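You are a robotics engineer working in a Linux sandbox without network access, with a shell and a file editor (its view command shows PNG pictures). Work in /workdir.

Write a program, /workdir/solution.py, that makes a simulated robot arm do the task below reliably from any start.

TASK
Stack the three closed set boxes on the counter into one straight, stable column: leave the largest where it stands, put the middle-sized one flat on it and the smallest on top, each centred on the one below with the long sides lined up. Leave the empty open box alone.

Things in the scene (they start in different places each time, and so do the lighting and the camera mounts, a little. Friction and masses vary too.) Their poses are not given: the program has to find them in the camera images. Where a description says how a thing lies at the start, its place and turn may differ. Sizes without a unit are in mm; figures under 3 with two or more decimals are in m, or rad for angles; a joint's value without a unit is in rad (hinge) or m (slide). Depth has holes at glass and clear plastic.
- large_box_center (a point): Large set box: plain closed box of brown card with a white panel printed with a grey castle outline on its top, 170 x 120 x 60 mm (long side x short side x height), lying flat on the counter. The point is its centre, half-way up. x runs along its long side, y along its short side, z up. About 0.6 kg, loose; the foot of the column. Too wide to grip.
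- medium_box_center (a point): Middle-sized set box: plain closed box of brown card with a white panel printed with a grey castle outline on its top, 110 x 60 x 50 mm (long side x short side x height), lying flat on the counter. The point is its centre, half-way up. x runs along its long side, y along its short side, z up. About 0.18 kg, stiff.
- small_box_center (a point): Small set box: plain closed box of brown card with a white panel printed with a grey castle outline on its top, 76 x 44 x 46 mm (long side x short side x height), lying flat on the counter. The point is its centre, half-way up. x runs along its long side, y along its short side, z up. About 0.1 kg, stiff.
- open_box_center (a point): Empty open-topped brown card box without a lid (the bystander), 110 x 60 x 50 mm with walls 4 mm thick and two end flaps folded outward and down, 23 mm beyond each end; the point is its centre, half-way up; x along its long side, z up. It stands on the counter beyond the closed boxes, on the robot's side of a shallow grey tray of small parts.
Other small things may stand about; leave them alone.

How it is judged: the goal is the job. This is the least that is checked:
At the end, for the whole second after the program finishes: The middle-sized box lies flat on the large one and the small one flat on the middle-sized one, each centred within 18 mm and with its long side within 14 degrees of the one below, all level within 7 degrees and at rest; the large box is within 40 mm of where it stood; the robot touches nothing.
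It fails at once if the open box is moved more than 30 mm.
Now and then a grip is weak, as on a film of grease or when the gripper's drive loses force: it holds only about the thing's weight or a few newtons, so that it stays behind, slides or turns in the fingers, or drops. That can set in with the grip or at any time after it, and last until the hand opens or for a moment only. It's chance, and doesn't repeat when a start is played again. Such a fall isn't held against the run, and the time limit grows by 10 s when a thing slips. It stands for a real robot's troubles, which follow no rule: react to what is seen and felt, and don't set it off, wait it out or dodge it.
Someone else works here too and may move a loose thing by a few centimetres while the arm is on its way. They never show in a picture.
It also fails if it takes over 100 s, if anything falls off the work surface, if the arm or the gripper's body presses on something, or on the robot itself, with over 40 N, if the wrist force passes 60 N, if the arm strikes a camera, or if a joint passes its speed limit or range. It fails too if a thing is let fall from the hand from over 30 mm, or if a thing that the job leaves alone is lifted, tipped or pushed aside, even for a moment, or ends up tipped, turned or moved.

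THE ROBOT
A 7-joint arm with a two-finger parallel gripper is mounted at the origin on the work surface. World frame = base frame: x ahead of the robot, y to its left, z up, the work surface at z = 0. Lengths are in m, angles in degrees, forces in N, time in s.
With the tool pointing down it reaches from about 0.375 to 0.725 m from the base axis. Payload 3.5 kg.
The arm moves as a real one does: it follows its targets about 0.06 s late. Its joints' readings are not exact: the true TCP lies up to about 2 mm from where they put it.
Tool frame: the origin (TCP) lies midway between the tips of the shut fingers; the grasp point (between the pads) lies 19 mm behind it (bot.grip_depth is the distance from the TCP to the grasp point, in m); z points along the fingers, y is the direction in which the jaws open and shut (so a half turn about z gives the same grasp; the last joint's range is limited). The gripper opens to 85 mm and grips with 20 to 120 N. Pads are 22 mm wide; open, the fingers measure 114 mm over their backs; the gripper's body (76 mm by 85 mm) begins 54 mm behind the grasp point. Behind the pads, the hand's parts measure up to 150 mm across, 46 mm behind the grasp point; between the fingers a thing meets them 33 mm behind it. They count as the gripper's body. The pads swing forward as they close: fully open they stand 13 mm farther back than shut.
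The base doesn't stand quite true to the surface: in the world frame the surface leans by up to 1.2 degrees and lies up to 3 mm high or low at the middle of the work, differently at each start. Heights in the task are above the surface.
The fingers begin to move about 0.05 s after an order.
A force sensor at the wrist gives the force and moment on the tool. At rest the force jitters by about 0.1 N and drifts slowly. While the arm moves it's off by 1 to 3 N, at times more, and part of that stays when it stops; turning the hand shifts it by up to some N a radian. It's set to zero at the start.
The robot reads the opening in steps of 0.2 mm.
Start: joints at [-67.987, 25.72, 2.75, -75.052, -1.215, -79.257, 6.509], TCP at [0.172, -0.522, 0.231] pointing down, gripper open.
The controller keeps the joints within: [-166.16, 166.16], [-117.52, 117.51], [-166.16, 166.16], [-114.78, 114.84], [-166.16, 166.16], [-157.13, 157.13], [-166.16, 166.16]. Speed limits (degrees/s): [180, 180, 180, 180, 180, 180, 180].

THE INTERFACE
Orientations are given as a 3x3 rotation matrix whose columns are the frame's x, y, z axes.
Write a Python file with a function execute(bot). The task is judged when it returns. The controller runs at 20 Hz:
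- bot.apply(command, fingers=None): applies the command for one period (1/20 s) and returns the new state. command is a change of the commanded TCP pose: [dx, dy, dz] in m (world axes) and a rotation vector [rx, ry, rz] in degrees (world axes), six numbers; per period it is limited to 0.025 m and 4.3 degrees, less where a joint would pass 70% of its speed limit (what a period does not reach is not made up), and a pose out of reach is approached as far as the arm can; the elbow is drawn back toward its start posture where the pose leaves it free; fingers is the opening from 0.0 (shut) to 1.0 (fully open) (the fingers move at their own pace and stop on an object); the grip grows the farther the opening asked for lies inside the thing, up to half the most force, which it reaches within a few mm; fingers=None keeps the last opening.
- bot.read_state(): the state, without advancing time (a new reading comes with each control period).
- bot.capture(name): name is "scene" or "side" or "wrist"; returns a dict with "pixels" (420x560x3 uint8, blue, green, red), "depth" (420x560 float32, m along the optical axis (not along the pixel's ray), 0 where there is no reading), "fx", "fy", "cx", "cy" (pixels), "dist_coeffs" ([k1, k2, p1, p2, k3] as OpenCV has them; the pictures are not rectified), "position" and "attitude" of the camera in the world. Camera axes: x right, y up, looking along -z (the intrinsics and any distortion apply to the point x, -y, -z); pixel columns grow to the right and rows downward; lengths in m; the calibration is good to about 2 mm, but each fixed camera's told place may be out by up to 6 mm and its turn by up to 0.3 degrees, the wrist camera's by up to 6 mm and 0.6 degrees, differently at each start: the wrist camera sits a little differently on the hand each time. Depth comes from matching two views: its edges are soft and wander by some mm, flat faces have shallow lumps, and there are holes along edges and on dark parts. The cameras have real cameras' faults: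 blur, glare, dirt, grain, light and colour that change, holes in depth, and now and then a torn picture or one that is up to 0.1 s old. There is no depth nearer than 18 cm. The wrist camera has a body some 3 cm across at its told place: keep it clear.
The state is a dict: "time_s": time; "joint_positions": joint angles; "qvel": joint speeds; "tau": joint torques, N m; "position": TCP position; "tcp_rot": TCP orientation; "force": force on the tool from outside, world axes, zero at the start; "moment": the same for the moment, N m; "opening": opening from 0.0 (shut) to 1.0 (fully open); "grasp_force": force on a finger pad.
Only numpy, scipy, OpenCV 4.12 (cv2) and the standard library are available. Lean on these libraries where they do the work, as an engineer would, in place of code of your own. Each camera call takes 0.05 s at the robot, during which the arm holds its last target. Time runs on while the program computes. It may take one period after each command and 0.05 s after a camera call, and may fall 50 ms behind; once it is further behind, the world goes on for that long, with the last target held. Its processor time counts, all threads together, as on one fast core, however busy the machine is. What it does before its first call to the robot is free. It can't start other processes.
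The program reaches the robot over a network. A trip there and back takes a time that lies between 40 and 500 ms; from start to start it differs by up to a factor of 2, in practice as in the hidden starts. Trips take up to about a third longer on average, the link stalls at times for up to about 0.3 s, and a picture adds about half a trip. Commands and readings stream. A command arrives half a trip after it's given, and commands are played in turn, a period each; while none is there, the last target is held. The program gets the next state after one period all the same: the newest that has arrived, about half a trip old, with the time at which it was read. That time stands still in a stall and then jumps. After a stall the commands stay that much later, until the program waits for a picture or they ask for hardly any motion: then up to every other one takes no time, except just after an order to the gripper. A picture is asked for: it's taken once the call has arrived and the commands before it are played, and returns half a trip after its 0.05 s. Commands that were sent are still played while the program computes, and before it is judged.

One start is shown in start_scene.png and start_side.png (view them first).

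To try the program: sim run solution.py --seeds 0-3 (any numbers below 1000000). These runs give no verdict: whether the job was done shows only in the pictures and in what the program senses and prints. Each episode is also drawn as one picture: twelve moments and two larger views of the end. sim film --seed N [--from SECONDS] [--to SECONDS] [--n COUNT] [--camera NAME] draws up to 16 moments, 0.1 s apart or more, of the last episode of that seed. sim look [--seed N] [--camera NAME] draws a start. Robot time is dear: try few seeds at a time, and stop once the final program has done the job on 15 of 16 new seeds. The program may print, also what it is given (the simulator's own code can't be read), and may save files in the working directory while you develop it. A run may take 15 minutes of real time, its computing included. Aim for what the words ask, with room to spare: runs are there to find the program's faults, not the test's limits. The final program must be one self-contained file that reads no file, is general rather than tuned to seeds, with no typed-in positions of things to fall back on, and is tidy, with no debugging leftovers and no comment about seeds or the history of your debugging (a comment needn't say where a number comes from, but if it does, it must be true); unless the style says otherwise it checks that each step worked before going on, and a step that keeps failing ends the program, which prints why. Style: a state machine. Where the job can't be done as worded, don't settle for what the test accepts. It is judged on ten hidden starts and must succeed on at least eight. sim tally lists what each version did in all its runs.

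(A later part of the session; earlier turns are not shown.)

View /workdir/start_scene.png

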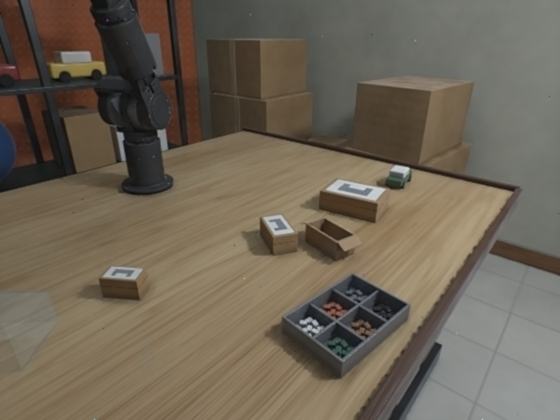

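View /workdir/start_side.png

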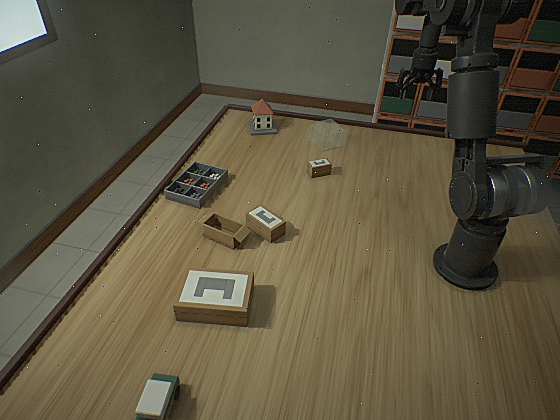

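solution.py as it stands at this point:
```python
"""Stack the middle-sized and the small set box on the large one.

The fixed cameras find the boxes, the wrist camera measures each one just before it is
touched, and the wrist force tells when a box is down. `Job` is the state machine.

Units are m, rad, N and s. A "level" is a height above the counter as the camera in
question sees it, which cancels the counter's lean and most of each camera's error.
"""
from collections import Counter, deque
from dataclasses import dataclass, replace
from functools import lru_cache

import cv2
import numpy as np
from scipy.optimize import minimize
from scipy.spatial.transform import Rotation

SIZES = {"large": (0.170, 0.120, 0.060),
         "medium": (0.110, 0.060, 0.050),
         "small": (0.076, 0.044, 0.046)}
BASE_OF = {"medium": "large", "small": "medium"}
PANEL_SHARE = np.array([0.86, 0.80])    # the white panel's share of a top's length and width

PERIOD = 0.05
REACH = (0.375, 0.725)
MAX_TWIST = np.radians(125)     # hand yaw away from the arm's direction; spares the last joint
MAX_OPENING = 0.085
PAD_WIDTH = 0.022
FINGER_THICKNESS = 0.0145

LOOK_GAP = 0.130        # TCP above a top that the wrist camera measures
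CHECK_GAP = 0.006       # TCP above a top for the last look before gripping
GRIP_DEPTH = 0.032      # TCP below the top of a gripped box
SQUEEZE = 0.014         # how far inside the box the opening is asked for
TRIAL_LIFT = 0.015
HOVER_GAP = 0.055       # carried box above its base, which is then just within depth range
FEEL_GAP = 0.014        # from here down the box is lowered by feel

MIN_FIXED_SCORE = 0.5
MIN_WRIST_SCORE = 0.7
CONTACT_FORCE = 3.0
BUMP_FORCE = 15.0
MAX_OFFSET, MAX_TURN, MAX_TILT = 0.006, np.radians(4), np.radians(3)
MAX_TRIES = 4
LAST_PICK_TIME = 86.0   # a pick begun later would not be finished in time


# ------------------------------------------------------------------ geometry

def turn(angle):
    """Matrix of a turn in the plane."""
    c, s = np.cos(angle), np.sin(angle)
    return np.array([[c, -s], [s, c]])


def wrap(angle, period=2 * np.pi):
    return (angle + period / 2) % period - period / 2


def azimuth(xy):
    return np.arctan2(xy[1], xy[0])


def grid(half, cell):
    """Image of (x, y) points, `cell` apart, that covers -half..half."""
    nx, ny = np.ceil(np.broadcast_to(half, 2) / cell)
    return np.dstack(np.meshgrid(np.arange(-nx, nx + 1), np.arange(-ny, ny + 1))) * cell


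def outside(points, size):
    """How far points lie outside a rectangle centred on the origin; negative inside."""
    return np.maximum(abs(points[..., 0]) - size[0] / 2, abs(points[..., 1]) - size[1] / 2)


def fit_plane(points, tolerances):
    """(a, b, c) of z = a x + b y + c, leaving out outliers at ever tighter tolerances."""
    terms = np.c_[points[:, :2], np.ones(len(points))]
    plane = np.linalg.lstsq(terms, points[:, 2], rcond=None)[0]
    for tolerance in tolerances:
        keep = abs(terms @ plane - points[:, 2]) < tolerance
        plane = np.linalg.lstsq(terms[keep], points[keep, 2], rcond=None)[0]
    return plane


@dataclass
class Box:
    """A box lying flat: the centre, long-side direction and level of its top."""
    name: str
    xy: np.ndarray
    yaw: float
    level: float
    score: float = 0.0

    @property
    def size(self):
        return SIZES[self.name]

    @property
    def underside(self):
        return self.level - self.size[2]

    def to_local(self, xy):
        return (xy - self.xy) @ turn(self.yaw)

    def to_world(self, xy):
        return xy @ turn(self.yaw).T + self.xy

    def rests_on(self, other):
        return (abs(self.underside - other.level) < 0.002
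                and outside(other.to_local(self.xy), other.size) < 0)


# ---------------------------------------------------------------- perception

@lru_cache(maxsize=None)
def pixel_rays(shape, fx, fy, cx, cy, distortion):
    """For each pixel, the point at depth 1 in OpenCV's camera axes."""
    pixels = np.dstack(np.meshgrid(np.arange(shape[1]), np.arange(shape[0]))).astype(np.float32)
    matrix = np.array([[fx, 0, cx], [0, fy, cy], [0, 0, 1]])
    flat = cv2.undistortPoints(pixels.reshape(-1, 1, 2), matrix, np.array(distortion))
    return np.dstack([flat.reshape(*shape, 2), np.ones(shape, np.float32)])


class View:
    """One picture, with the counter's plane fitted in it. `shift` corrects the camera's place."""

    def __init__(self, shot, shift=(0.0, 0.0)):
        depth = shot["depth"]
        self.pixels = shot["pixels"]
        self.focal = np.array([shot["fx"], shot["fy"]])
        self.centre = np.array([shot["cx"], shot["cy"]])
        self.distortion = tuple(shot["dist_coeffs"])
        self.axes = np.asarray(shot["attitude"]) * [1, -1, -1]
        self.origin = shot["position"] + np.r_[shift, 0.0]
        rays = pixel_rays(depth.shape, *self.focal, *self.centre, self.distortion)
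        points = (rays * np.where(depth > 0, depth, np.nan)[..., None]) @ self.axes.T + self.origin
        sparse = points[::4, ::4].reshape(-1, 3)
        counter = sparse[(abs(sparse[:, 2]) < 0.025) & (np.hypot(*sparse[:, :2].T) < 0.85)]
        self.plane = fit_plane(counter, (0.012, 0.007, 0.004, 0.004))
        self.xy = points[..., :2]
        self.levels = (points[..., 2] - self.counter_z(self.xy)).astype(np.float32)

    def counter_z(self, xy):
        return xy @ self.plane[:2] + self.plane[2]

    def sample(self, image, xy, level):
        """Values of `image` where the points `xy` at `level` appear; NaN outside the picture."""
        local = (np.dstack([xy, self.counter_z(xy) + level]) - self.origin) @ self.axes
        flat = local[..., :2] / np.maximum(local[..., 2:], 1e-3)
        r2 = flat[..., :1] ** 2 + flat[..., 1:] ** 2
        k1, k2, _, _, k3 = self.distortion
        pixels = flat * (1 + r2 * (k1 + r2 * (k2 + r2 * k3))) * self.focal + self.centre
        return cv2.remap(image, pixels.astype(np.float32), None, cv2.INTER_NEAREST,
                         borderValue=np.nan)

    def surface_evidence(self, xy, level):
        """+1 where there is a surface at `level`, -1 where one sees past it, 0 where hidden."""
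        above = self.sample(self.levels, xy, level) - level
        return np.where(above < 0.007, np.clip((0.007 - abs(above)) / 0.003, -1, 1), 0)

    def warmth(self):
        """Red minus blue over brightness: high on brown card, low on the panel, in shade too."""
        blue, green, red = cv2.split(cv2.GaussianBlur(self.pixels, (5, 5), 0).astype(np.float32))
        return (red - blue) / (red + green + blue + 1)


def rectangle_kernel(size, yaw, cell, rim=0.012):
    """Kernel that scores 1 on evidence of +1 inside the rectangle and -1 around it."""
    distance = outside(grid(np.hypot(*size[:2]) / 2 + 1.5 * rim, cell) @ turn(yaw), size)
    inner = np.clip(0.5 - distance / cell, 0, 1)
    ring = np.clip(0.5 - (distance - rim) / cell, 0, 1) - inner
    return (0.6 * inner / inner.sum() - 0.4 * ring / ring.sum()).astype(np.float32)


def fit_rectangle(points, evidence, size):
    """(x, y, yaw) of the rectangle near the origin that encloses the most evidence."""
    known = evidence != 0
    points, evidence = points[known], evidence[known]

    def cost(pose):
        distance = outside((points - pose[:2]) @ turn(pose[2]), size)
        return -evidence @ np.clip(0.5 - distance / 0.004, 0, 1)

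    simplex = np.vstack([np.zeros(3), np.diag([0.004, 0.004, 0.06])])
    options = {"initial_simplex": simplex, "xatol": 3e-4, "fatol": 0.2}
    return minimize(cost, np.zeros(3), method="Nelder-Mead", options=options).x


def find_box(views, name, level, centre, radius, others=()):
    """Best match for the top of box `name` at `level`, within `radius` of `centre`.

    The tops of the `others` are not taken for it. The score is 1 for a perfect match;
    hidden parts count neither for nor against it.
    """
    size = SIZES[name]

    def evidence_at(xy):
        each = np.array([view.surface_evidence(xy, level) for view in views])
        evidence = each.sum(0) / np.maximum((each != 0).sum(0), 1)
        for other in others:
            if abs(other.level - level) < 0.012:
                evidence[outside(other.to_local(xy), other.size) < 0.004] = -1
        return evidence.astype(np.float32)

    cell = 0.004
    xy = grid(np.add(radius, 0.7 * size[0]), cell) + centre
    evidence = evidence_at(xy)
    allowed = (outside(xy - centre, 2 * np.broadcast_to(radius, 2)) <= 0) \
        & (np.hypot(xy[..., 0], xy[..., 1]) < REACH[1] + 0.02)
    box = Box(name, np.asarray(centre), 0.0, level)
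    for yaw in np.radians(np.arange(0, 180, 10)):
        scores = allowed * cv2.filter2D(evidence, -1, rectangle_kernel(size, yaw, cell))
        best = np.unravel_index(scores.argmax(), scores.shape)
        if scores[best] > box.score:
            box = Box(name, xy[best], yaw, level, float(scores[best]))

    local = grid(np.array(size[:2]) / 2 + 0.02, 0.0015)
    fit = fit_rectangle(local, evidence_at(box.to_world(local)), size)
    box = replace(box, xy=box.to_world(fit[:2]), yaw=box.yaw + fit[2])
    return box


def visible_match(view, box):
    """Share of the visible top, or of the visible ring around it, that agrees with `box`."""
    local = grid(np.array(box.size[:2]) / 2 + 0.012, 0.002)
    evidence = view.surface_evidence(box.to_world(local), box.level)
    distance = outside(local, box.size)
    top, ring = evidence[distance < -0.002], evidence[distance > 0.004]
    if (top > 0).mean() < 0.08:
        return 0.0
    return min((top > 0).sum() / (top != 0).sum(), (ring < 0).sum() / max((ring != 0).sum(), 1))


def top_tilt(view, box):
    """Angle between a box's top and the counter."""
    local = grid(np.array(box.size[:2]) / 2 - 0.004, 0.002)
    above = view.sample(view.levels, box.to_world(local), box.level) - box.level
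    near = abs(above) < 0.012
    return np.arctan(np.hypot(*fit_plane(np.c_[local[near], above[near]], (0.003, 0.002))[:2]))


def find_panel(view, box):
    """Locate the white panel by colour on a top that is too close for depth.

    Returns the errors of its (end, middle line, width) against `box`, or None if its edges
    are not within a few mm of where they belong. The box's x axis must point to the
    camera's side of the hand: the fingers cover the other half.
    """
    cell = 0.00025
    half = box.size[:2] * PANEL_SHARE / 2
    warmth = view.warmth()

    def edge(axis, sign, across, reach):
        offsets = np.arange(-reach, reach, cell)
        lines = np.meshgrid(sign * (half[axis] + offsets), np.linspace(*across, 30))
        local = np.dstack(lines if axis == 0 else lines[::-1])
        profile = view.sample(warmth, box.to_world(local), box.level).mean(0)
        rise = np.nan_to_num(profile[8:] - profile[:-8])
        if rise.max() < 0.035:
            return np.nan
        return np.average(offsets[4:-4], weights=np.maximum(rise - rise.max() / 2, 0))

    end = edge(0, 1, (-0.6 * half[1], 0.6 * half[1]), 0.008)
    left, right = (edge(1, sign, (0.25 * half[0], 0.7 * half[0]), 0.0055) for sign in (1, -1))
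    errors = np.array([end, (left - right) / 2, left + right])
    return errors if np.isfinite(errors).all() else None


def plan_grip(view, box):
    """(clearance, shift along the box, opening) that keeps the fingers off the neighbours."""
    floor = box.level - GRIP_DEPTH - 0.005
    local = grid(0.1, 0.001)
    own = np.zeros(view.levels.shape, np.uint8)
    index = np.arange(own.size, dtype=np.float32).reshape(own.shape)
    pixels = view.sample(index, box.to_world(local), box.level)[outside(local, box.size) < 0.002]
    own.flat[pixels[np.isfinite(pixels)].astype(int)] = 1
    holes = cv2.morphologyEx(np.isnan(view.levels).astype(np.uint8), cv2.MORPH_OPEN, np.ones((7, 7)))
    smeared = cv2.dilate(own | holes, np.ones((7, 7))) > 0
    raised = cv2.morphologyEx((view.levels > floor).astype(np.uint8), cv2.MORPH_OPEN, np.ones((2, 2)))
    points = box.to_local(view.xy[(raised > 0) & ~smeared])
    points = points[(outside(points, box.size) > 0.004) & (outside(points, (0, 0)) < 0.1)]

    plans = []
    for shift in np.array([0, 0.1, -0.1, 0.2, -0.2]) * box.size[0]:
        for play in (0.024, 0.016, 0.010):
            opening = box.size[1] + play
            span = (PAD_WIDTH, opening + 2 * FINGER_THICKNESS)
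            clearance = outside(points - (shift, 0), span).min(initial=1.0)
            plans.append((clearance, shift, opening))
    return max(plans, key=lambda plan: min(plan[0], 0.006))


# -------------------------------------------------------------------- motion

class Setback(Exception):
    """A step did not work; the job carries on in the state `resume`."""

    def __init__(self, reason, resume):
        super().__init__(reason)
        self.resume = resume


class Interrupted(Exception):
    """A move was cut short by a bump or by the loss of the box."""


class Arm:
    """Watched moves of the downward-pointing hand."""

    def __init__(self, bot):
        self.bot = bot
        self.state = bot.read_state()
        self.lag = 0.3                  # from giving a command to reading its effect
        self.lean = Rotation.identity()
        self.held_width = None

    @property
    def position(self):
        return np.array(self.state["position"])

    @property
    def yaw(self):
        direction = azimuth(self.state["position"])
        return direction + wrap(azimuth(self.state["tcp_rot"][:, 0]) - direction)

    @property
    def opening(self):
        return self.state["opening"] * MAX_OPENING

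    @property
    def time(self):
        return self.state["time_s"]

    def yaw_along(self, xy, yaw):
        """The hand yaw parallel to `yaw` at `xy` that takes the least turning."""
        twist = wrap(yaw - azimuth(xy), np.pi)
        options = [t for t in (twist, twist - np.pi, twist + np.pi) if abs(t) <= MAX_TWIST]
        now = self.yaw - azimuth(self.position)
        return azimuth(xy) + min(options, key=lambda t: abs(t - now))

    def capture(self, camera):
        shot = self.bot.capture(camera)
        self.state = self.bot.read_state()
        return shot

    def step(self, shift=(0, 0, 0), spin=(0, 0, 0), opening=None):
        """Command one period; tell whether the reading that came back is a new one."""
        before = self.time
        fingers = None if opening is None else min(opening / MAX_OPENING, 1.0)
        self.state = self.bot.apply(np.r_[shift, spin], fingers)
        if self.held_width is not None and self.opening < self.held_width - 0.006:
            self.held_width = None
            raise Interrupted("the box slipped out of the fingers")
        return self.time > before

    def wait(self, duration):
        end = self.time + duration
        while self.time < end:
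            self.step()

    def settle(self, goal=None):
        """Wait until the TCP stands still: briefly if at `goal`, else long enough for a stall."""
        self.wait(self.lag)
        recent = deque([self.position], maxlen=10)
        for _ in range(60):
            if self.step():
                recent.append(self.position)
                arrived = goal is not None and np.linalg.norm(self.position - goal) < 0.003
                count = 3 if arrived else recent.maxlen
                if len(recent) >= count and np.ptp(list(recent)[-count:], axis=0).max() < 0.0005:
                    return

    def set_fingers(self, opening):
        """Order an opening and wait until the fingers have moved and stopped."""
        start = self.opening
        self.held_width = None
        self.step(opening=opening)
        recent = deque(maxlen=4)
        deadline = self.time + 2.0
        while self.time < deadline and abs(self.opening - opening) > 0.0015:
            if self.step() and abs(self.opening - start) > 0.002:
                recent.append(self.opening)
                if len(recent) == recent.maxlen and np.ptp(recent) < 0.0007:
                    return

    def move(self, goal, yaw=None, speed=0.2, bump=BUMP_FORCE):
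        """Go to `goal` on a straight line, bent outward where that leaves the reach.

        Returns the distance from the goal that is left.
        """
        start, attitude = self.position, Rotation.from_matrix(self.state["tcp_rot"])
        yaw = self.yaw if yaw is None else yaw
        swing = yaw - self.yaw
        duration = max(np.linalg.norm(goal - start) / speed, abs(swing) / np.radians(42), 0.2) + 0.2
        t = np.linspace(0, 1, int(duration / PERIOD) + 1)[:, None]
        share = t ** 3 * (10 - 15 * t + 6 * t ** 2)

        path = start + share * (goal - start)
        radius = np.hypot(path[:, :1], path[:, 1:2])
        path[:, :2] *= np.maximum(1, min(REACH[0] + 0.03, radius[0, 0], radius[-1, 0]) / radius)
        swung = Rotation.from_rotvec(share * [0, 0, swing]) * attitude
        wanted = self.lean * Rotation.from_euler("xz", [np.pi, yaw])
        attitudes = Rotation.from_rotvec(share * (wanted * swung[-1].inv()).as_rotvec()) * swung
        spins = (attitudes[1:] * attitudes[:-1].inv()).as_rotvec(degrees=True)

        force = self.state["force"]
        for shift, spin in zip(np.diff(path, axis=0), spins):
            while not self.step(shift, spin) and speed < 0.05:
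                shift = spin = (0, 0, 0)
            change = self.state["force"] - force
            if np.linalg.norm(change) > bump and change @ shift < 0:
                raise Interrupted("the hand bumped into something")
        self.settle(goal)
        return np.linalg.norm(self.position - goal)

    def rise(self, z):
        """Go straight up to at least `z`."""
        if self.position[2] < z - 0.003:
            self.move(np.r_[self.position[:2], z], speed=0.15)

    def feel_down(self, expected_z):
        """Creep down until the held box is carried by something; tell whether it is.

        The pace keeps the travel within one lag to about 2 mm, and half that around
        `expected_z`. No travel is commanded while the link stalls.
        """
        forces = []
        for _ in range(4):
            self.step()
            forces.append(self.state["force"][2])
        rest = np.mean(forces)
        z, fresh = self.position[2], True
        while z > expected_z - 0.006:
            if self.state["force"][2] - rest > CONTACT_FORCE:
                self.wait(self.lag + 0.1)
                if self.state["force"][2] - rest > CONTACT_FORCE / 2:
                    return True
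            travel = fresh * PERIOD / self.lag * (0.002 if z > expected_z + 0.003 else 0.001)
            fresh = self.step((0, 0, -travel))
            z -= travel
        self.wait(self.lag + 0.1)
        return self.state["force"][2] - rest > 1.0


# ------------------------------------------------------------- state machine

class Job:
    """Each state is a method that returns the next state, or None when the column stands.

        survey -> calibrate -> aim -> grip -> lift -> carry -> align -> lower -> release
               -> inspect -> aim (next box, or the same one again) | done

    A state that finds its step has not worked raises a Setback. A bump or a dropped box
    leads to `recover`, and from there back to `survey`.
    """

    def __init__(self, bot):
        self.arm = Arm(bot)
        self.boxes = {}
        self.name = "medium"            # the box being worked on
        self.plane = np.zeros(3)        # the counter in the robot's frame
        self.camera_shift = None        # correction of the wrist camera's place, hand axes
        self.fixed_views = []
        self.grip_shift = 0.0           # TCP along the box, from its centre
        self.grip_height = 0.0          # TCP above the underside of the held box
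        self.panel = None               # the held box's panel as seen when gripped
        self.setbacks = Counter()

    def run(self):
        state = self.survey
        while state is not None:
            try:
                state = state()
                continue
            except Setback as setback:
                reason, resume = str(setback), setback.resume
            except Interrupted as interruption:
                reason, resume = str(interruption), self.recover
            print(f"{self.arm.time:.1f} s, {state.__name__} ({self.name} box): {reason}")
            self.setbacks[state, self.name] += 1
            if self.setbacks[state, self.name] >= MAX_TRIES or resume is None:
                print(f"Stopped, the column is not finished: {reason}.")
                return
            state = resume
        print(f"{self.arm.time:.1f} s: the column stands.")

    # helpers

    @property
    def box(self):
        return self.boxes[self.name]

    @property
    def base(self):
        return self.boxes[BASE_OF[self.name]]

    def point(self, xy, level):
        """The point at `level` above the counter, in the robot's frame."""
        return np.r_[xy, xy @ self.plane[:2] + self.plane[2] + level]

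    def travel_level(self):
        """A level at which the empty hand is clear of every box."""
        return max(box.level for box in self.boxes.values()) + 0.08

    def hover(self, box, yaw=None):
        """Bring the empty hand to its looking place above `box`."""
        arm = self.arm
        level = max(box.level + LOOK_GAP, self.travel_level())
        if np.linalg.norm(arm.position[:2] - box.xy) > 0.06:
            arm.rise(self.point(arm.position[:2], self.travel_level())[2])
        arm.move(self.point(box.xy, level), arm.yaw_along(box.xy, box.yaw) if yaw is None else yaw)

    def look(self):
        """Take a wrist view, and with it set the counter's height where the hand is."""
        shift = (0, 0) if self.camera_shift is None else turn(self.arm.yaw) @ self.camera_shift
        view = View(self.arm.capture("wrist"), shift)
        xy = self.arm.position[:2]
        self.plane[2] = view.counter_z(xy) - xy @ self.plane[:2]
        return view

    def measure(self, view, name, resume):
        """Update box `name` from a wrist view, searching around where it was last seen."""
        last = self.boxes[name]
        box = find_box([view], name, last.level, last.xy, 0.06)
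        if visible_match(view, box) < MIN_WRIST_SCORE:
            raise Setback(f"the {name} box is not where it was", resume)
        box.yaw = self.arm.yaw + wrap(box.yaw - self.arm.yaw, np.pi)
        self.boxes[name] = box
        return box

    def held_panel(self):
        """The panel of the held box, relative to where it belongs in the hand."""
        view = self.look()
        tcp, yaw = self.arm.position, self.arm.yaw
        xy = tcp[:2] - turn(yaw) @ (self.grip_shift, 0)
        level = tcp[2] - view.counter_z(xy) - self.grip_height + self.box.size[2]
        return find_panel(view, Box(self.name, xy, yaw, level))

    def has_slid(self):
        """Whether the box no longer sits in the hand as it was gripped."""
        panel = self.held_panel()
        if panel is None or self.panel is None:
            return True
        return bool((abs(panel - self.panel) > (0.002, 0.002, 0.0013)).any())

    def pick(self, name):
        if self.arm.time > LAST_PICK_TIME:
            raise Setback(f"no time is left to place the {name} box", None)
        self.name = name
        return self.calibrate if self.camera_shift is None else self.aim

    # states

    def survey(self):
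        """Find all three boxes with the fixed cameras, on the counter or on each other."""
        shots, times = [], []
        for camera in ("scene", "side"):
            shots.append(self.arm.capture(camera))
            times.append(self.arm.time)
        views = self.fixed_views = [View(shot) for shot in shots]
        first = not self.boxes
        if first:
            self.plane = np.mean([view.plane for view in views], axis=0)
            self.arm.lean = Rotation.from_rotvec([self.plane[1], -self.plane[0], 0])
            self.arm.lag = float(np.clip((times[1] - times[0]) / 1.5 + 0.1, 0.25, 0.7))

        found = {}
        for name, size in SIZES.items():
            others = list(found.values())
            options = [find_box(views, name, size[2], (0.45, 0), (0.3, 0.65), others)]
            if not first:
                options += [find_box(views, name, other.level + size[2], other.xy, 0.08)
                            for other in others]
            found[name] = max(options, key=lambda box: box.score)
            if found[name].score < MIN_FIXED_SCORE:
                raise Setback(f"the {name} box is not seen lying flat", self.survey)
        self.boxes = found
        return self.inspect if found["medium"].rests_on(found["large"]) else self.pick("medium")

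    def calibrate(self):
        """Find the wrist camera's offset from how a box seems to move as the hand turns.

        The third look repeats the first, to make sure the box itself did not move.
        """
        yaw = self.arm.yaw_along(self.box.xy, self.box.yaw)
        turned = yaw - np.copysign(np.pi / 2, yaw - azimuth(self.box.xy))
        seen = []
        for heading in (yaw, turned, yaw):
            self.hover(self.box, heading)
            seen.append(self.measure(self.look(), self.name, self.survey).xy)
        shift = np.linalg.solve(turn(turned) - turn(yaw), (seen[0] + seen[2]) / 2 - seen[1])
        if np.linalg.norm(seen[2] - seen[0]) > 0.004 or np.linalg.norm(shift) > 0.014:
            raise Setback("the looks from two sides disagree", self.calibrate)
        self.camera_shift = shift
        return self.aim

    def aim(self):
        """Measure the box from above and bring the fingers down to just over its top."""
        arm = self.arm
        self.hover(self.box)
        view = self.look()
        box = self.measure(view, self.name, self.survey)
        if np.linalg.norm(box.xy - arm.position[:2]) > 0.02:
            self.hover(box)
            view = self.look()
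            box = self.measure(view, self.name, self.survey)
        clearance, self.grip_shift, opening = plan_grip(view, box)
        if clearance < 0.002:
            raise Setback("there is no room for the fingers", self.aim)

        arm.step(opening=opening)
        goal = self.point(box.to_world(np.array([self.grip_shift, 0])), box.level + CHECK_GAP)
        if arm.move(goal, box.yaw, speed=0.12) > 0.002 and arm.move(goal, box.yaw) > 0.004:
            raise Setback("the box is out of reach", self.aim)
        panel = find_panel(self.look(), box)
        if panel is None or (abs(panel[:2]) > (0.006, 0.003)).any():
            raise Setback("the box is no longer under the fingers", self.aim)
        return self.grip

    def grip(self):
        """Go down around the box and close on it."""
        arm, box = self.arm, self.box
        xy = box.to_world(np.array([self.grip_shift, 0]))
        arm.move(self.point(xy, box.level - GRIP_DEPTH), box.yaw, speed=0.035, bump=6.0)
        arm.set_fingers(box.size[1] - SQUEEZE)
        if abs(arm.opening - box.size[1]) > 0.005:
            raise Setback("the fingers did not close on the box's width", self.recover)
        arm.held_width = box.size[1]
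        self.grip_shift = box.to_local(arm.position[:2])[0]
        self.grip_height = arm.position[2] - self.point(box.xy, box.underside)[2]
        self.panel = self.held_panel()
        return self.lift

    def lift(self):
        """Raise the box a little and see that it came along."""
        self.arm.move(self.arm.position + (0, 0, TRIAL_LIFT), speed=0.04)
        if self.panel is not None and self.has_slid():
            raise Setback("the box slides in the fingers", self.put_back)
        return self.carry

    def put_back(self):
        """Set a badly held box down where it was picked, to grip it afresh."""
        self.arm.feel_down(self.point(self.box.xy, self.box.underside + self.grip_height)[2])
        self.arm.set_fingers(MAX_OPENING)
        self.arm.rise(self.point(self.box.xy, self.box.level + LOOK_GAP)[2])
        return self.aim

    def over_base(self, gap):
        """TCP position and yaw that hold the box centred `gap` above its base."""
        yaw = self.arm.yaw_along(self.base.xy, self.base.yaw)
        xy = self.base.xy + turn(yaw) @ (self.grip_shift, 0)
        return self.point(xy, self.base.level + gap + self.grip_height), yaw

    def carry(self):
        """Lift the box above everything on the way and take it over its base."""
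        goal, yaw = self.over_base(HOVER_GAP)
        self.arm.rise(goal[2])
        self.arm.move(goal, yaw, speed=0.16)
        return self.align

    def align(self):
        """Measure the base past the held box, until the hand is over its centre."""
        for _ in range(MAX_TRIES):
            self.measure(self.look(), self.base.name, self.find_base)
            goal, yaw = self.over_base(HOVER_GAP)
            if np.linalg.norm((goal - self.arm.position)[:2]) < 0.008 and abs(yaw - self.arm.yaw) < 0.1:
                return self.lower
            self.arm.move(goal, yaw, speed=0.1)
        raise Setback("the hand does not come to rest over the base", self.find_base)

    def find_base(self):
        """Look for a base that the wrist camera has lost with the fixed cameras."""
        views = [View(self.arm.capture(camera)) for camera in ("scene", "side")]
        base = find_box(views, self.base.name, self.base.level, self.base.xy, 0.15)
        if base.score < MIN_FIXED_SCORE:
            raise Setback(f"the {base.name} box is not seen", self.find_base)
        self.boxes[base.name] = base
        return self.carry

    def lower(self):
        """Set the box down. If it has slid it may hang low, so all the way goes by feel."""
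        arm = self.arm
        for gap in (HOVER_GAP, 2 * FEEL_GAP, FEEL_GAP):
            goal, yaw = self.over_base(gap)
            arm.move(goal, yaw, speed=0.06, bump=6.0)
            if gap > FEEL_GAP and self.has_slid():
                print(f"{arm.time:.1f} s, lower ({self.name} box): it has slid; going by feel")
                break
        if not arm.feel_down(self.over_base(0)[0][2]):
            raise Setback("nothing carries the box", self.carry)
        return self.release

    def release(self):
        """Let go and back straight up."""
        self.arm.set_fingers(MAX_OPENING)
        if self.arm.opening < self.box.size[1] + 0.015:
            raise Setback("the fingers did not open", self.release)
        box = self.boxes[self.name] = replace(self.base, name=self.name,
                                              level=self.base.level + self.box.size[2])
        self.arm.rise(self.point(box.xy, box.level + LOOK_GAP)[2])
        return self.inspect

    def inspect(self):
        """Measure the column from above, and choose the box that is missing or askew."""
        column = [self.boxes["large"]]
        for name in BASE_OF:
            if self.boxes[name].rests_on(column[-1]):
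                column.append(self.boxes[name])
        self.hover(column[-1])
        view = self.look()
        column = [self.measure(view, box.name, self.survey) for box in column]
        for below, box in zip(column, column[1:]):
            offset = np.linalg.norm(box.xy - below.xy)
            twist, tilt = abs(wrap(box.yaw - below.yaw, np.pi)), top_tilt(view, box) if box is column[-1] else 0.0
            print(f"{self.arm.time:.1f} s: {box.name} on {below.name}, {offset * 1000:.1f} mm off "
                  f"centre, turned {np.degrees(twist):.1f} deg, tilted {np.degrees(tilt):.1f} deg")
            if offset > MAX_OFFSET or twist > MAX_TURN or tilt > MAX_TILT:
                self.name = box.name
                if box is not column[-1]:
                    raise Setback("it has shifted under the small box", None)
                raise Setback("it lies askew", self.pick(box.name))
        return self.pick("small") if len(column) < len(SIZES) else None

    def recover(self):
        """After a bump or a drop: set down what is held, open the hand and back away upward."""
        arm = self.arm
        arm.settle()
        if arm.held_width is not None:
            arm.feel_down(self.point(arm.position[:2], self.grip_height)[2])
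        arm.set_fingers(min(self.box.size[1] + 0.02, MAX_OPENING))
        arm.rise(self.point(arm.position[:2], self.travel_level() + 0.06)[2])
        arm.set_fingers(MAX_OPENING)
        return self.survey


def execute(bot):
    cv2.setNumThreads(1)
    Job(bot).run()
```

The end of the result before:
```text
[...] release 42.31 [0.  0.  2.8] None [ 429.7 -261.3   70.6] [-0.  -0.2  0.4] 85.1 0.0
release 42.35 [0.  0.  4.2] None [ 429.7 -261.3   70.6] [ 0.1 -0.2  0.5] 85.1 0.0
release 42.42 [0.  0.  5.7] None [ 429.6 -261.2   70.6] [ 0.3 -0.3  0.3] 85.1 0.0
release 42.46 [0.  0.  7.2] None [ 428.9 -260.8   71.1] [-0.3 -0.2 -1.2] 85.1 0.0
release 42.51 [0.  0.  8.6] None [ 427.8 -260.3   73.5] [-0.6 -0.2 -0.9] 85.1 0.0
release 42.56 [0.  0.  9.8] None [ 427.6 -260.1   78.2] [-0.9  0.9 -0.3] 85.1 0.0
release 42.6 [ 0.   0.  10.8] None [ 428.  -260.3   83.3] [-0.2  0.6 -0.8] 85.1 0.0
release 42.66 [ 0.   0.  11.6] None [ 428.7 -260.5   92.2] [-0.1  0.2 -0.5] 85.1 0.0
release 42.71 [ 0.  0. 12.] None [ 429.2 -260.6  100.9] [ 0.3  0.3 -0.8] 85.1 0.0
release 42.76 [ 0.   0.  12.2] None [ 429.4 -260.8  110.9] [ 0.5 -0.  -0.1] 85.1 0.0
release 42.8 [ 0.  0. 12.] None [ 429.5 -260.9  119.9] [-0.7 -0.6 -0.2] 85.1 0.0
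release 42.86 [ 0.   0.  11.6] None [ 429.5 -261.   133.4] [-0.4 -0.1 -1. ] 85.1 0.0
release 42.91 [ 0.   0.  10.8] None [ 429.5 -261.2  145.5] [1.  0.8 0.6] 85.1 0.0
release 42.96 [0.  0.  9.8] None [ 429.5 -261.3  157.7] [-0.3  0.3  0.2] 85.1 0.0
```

```bash
cd /workdir; python - <<'E'
s=open('solution.py').read()
def rep(a,b):
    global s
    assert s.count(a)==1,a
    s=s.replace(a,b)
rep("FEEL_GAP = 0.014  ","FEEL_GAP = 0.012  ")
rep("""        self.lag = 0.3                  # from giving a command to reading its effect
""","""        self.picture_times = deque(maxlen=9)
""")
rep('''    def yaw_along(''','''    @property
    def lag(self):
        """Time from a command to reading its effect; a picture takes one and a half trips."""
        return float(np.clip(np.median(self.picture_times) / 1.5 + 0.1, 0.25, 0.8))

    def yaw_along(''')
rep('''        shot = self.bot.capture(camera)
        self.state = self.bot.read_state()
''','''        before = self.bot.read_state()["time_s"]
        shot = self.bot.capture(camera)
        self.state = self.bot.read_state()
        self.picture_times.append(self.time - before)
''')
rep('''        shots, times = [], []
        for camera in ("scene", "side"):
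            shots.append(self.arm.capture(camera))
            times.append(self.arm.time)
        views = self.fixed_views = [View(shot) for shot in shots]
''','''        views = self.fixed_views()
''')
rep('''            self.arm.lag = float(np.clip((times[1] - times[0]) / 1.5 + 0.1, 0.25, 0.7))
''','')
rep('''        self.fixed_views = []
''','')
rep('''        views = [View(self.arm.capture(camera)) for camera in ("scene", "side")]
        base = find_box(views, self''','''        base = find_box(self.fixed_views(), self''')
rep('''    def look(self):''','''    def fixed_views(self):
        return [View(self.arm.capture(camera)) for camera in ("scene", "side")]

    def look(self):''')
rep('''        for gap in (HOVER_GAP, 2 * FEEL_GAP, FEEL_GAP):
            goal, yaw = self.over_base(gap)
            arm.move(goal, yaw, speed=0.06, bump=6.0)
            if gap > FEEL_GAP and self.has_slid():
                print(f"{arm.time:.1f} s, lower ({self.name} box): it has slid; going by feel")
                break
''','''        for gap in (GRIP_DEPTH, FEEL_GAP):
            slid = self.has_slid()
            if slid:
                print(f"{arm.time:.1f} s, lower ({self.name} box): it has slid; going by feel")
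            if not slid or gap == GRIP_DEPTH:
                arm.move(*self.over_base(gap + 0.015 * slid), speed=0.06, bump=6.0)
            if slid:
                break
''')
rep('''        if self.panel is not None and self.has_slid():
            raise Setback("the box slides in the fingers", self.put_back)
''','''        if self.panel is not None and self.has_slid():
            raise Setback("the box slides in the fingers", self.put_back)
        if self.arm.state["grasp_force"] < MIN_GRIP_FORCE:
            raise Setback("the grip is weak", self.put_back)
''')
rep("CONTACT_FORCE = 3.0\n","MIN_GRIP_FORCE = 30.0   # half of what a sound grip gives\nCONTACT_FORCE = 3.0\n")
rep("clearance, self.grip_shift, opening = plan_grip","clearance, self.grip_shift, self.opening = plan_grip")
rep("arm.step(opening=opening)\n        goal","arm.step(opening=self.opening)\n        goal")
rep("        self.grip_shift = 0.0 ","        self.opening = MAX_OPENING      # what fits between the box and its neighbours\n        self.grip_shift = 0.0 ")
rep('''        self.arm.set_fingers(MAX_OPENING)
        self.arm.rise(self.point(self.box.xy, self.box.level + LOOK_GAP)[2])
''','''        self.arm.set_fingers(self.opening)
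        self.arm.rise(self.point(self.box.xy, self.box.level + LOOK_GAP)[2])
''')
a=s.index('    def recover'); b=s.index('def execute')
s=s[:a]+'''    def recover(self):
        """Back away upward after a bump or a drop."""
        arm = self.arm
        arm.settle()
        if arm.held_width is not None:
            arm.rise(arm.position[2] + 0.02)
            return self.carry
        arm.set_fingers(self.opening)
        arm.rise(self.point(arm.position[:2], self.travel_level() + 0.1)[2])
        return self.survey


'''+s[b:]
open('solution.py','w').write(s)
E
cat > inject.py <<'E'

# ---- forced drop
_ap=_Bot.apply; _D={'n':0,'left':0,'done':False,'job':None}
_init=Job.__init__
def _i(self,b): _init(self,b); _D['job']=self
Job.__init__=_i
def _apply(s,c,f=None):
    j=_D['job']
    if not _D['done'] and _L['tag'] in('carry','lower') and j.name==WHICH and np.linalg.norm(j.arm.position[:2]-j.base.xy)<DIST and (_L['tag']=='lower' or np.linalg.norm(c[:2])>0.0005):
        _D['done']=True; _D['left']=5; f=(j.box.size[1]+.006)/.085; print('forced drop',j.arm.time,j.arm.position)
    elif _D['left']:
        _D['left']-=1
        if not _D['left']: f=(j.box.size[1]-.014)/.085
    return _ap(s,c,f)
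_Bot.apply=_apply
E
mk(){ (cat solution.py devtail.py inject.py; echo "WHICH='$1';DIST=$2") > $3; }
mk medium 0.25 d1.py; mk small 0.25 d2.py; mk small 0.13 d3.py; mk medium 0.15 d4.py
sim run d1.py --seeds 7; sim run d2.py --seeds 8; sim run d3.py --seeds 9;  sim run d4.py --seeds 10
```

```text
seed 7: ran (69.74 s, 0.64 s of it while the program computed)
  peaks (forces smoothed over 0.04 s; joint_speed as a share of its limit): {'wrist_N': 15.13, 'joint_speed': 0.42}
  printed:
    forced drop 21.85 [0.44861263 0.03677572 0.13404585]
    22.5 s, carry (medium box): the box slipped out of the fingers
    45.5 s: medium on large, 1.7 mm off centre, turned 0.5 deg, tilted 0.1 deg
    68.2 s: medium on large, 2.2 mm off centre, turned 0.4 deg, tilted 0.0 deg
    68.2 s: small on medium, 1.6 mm off centre, turned 2.2 deg, tilted 0.1 deg
    68.2 s: the column stands.
    data/r_1799215580715.pkl lag 0.28 shift [-0.00077789 -0.00081323]
    survey@0.0 calibrate@0.4 aim@12.2 grip@15.2 lift@17.8 carry@19.0 recover@22.5 survey@25.6 aim@26.2 grip@29.9 lift@32.4 carry@33.6 align@36.5 lower@36.8 release@42.3 inspect@44.4 aim@45.5 grip@50.5 lift@53.0 carry@54.2 align@58.4 lower@58.8 release@64.7 inspect@67.0
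    PLAN 1000,0,84 ai:0.0,0.7,1.3 gr:-0.2,-0.0,1.3 li:-0.2,-0.1,1.3 PLAN 20,0,84 ai:0.1,-0.1,1.4 gr:-0.0,0.3,1.2 li:0.1,0.2,1.1 lo:0.1,0.6,1.3 lo:0.1,0.6,1.3 PLAN 1000,0,68 ai:0.0,0.0,1.5 gr:0.1,-0.2,1.5 li:0.2,-0.2,1.4 lo:0.4,0.5,1.5 lo:0.6,0.4,1.4
seed 7 drawn, picture: /workdir/pics/film_13_7.png
1 run
seed 8: ran (63.42 s, 0.43 s of it while the program computed)
  peaks (forces smoothed over 0.04 s; joint_speed as a share of its limit): {'wrist_N': 9.87, 'joint_speed': 0.5}; upsets: ['medium_box was moved 16 mm at 3.1 s']
  printed:
    31.2 s: medium on large, 1.6 mm off centre, turned 0.0 deg, tilted 0.0 deg
    forced drop 40.725 [0.42908453 0.2342659  0.18217232]
    41.3 s, carry (small box): the box slipped out of the fingers
    46.8 s: medium on large, 1.3 mm off centre, turned 1.0 deg, tilted 0.1 deg
    51.2 s, aim (small box): the box is no longer under the fingers
    54.8 s, aim (small box): the box is no longer under the fingers
    58.4 s, aim (small box): the box is no longer under the fingers
    62.0 s, aim (small box): the box is no longer under the fingers
    Stopped, the column is not finished: the box is no longer under the fingers.
    data/r_1799215672753.pkl lag 0.29 shift [-0.00031191 -0.00064991]
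    survey@0.0 calibrate@0.5 aim@10.6 grip@13.8 lift@16.5 carry@17.8 align@21.6 lower@22.0 release@28.0 inspect@30.1 aim@31.2 grip@35.2 lift@37.8 carry@39.0 recover@41.3 survey@44.3 inspect@44.9 aim@46.8 aim@51.2 aim@54.8 aim@58.4
    PLAN 1000,0,84 ai:-0.6,1.2,0.9 gr:-0.1,1.1,0.7 li:-0.1,1.1,0.7 lo:0.1,1.0,0.8 lo:0.1,1.0,0.8 PLAN 84,0,68 ai:-0.7,1.0,1.2 gr:-0.7,1.0,1.1 li:-0.7,1.0,1.1 PLAN 1000,0,68 ai:None PLAN 1000,0,68 ai:None PLAN 1000,0,68 ai:None PLAN 11,0,68 ai:None
seed 8 drawn, picture: /workdir/pics/film_14_8.png
1 run
seed 9: ran (64.98 s, 0.72 s of it while the program computed)
  peaks (forces smoothed over 0.04 s; joint_speed as a share of its limit): {'wrist_N': 20.04, 'joint_speed': 0.4}; upsets: ['medium_box was moved 22 mm at 4.2 s']
  printed:
    32.5 s: medium on large, 1.8 mm off centre, turned 0.6 deg, tilted 0.1 deg
    forced drop 44.0 [ 0.53902837 -0.26234585  0.18491936]
    44.5 s, carry (small box): the box slipped out of the fingers
    49.3 s: medium on large, 1.4 mm off centre, turned 0.0 deg, tilted 0.1 deg
    53.1 s, aim (small box): the box is no longer under the fingers
    56.5 s, aim (small box): the box is no longer under the fingers
    60.2 s, aim (small box): the box is no longer under the fingers
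    63.5 s, aim (small box): the box is no longer under the fingers
    Stopped, the column is not finished: the box is no longer under the fingers.
    data/r_1799215772273.pkl lag 0.25 shift [-0.00285444  0.0030719 ]
    survey@0.0 calibrate@0.3 aim@11.3 grip@14.2 lift@16.6 carry@17.7 align@23.6 lower@23.9 release@29.4 inspect@31.5 aim@32.5 grip@37.4 lift@39.8 carry@41.0 recover@44.5 survey@47.5 inspect@47.9 aim@49.3 aim@53.1 aim@56.5 aim@60.2
    PLAN 1000,0,84 ai:-1.0,0.9,1.1 gr:-1.1,0.1,1.0 li:-1.2,0.1,0.9 lo:-0.7,0.6,0.9 lo:-0.7,0.6,0.7 PLAN 89,0,68 ai:-0.8,0.7,1.4 gr:-1.0,0.3,1.3 li:-0.8,0.3,1.2 PLAN 26,0,68 ai:None PLAN 26,0,68 ai:None PLAN 27,0,68 ai:None PLAN 27,0,68 ai:None
seed 9 drawn, picture: /workdir/pics/film_15_9.png
1 run
seed 10: ran (92.07 s, 0.83 s of it while the program computed)
  peaks (forces smoothed over 0.04 s; joint_speed as a share of its limit): {'wrist_N': 13.59, 'joint_speed': 0.41}
  printed:
    17.5 s, lift (medium box): the hand bumped into something
    forced drop 21.8167 [ 0.47341528 -0.01902989  0.13195415]
    22.4 s, carry (medium box): the box slipped out of the fingers
    27.4 s: medium on large, 72.7 mm off centre, turned 12.4 deg, tilted 0.1 deg
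    27.4 s, inspect (medium box): it lies askew
    45.4 s: medium on large, 1.0 mm off centre, turned 0.1 deg, tilted 0.1 deg
    53.8 s, lift (small box): the grip is weak
    65.6 s, lift (small box): the grip is weak
    90.5 s: medium on large, 1.6 mm off centre, turned 0.2 deg, tilted 0.0 deg
    90.5 s: small on medium, 1.0 mm off centre, turned 0.4 deg, tilted 0.4 deg
    90.5 s: the column stands.
    data/r_1799215957874.pkl lag 0.26 shift [ 0.00157158 -0.00389519]
    survey@0.0 calibrate@0.4 aim@11.9 grip@14.8 lift@17.2 recover@17.5 carry@19.2 recover@22.4 survey@25.4 inspect@25.9 aim@27.4 grip@30.7 lift@33.2 carry@34.4 align@36.6 lower@36.9 release@42.3 inspect@44.3 aim@45.4 grip@49.8 lift@52.6 put_back@53.8 aim@59.0 grip@62.1 lift@64.5 put_back@65.6 aim@71.2 grip@74.2 lift@76.6 carry@77.8 align@81.9 lower@82.1 release@87.3 inspect@89.5
    PLAN 1000,0,84 ai:-0.9,-0.4,1.0 gr:-1.1,-0.8,0.9 PLAN 1000,0,84 ai:-0.9,-0.4,1.1 gr:-1.2,-0.3,0.9 li:-1.1,-0.4,0.8 lo:-1.0,-0.3,0.9 lo:-1.3,-0.2,0.9 PLAN 6,0,60 ai:-0.8,-0.6,1.3 gr:-1.1,-0.7,1.1 li:-1.0,-0.6,1.1 PLAN 8,0,54 ai:-1.0,-0.7,1.3 gr:-1.3,-0.6,1.1 li:-1.2,-0.6,1.1 PLAN 7,0,54 ai:-1.2,-0.3,1.2 gr:-1.4,-0.4,1.1 li:-1.2,-0.5,1.0 lo:-1.3,-0.2,1.1 lo:-1.4,-0.1,1.2
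seed 10 drawn, picture: /workdir/pics/film_16_10.png
1 run
```

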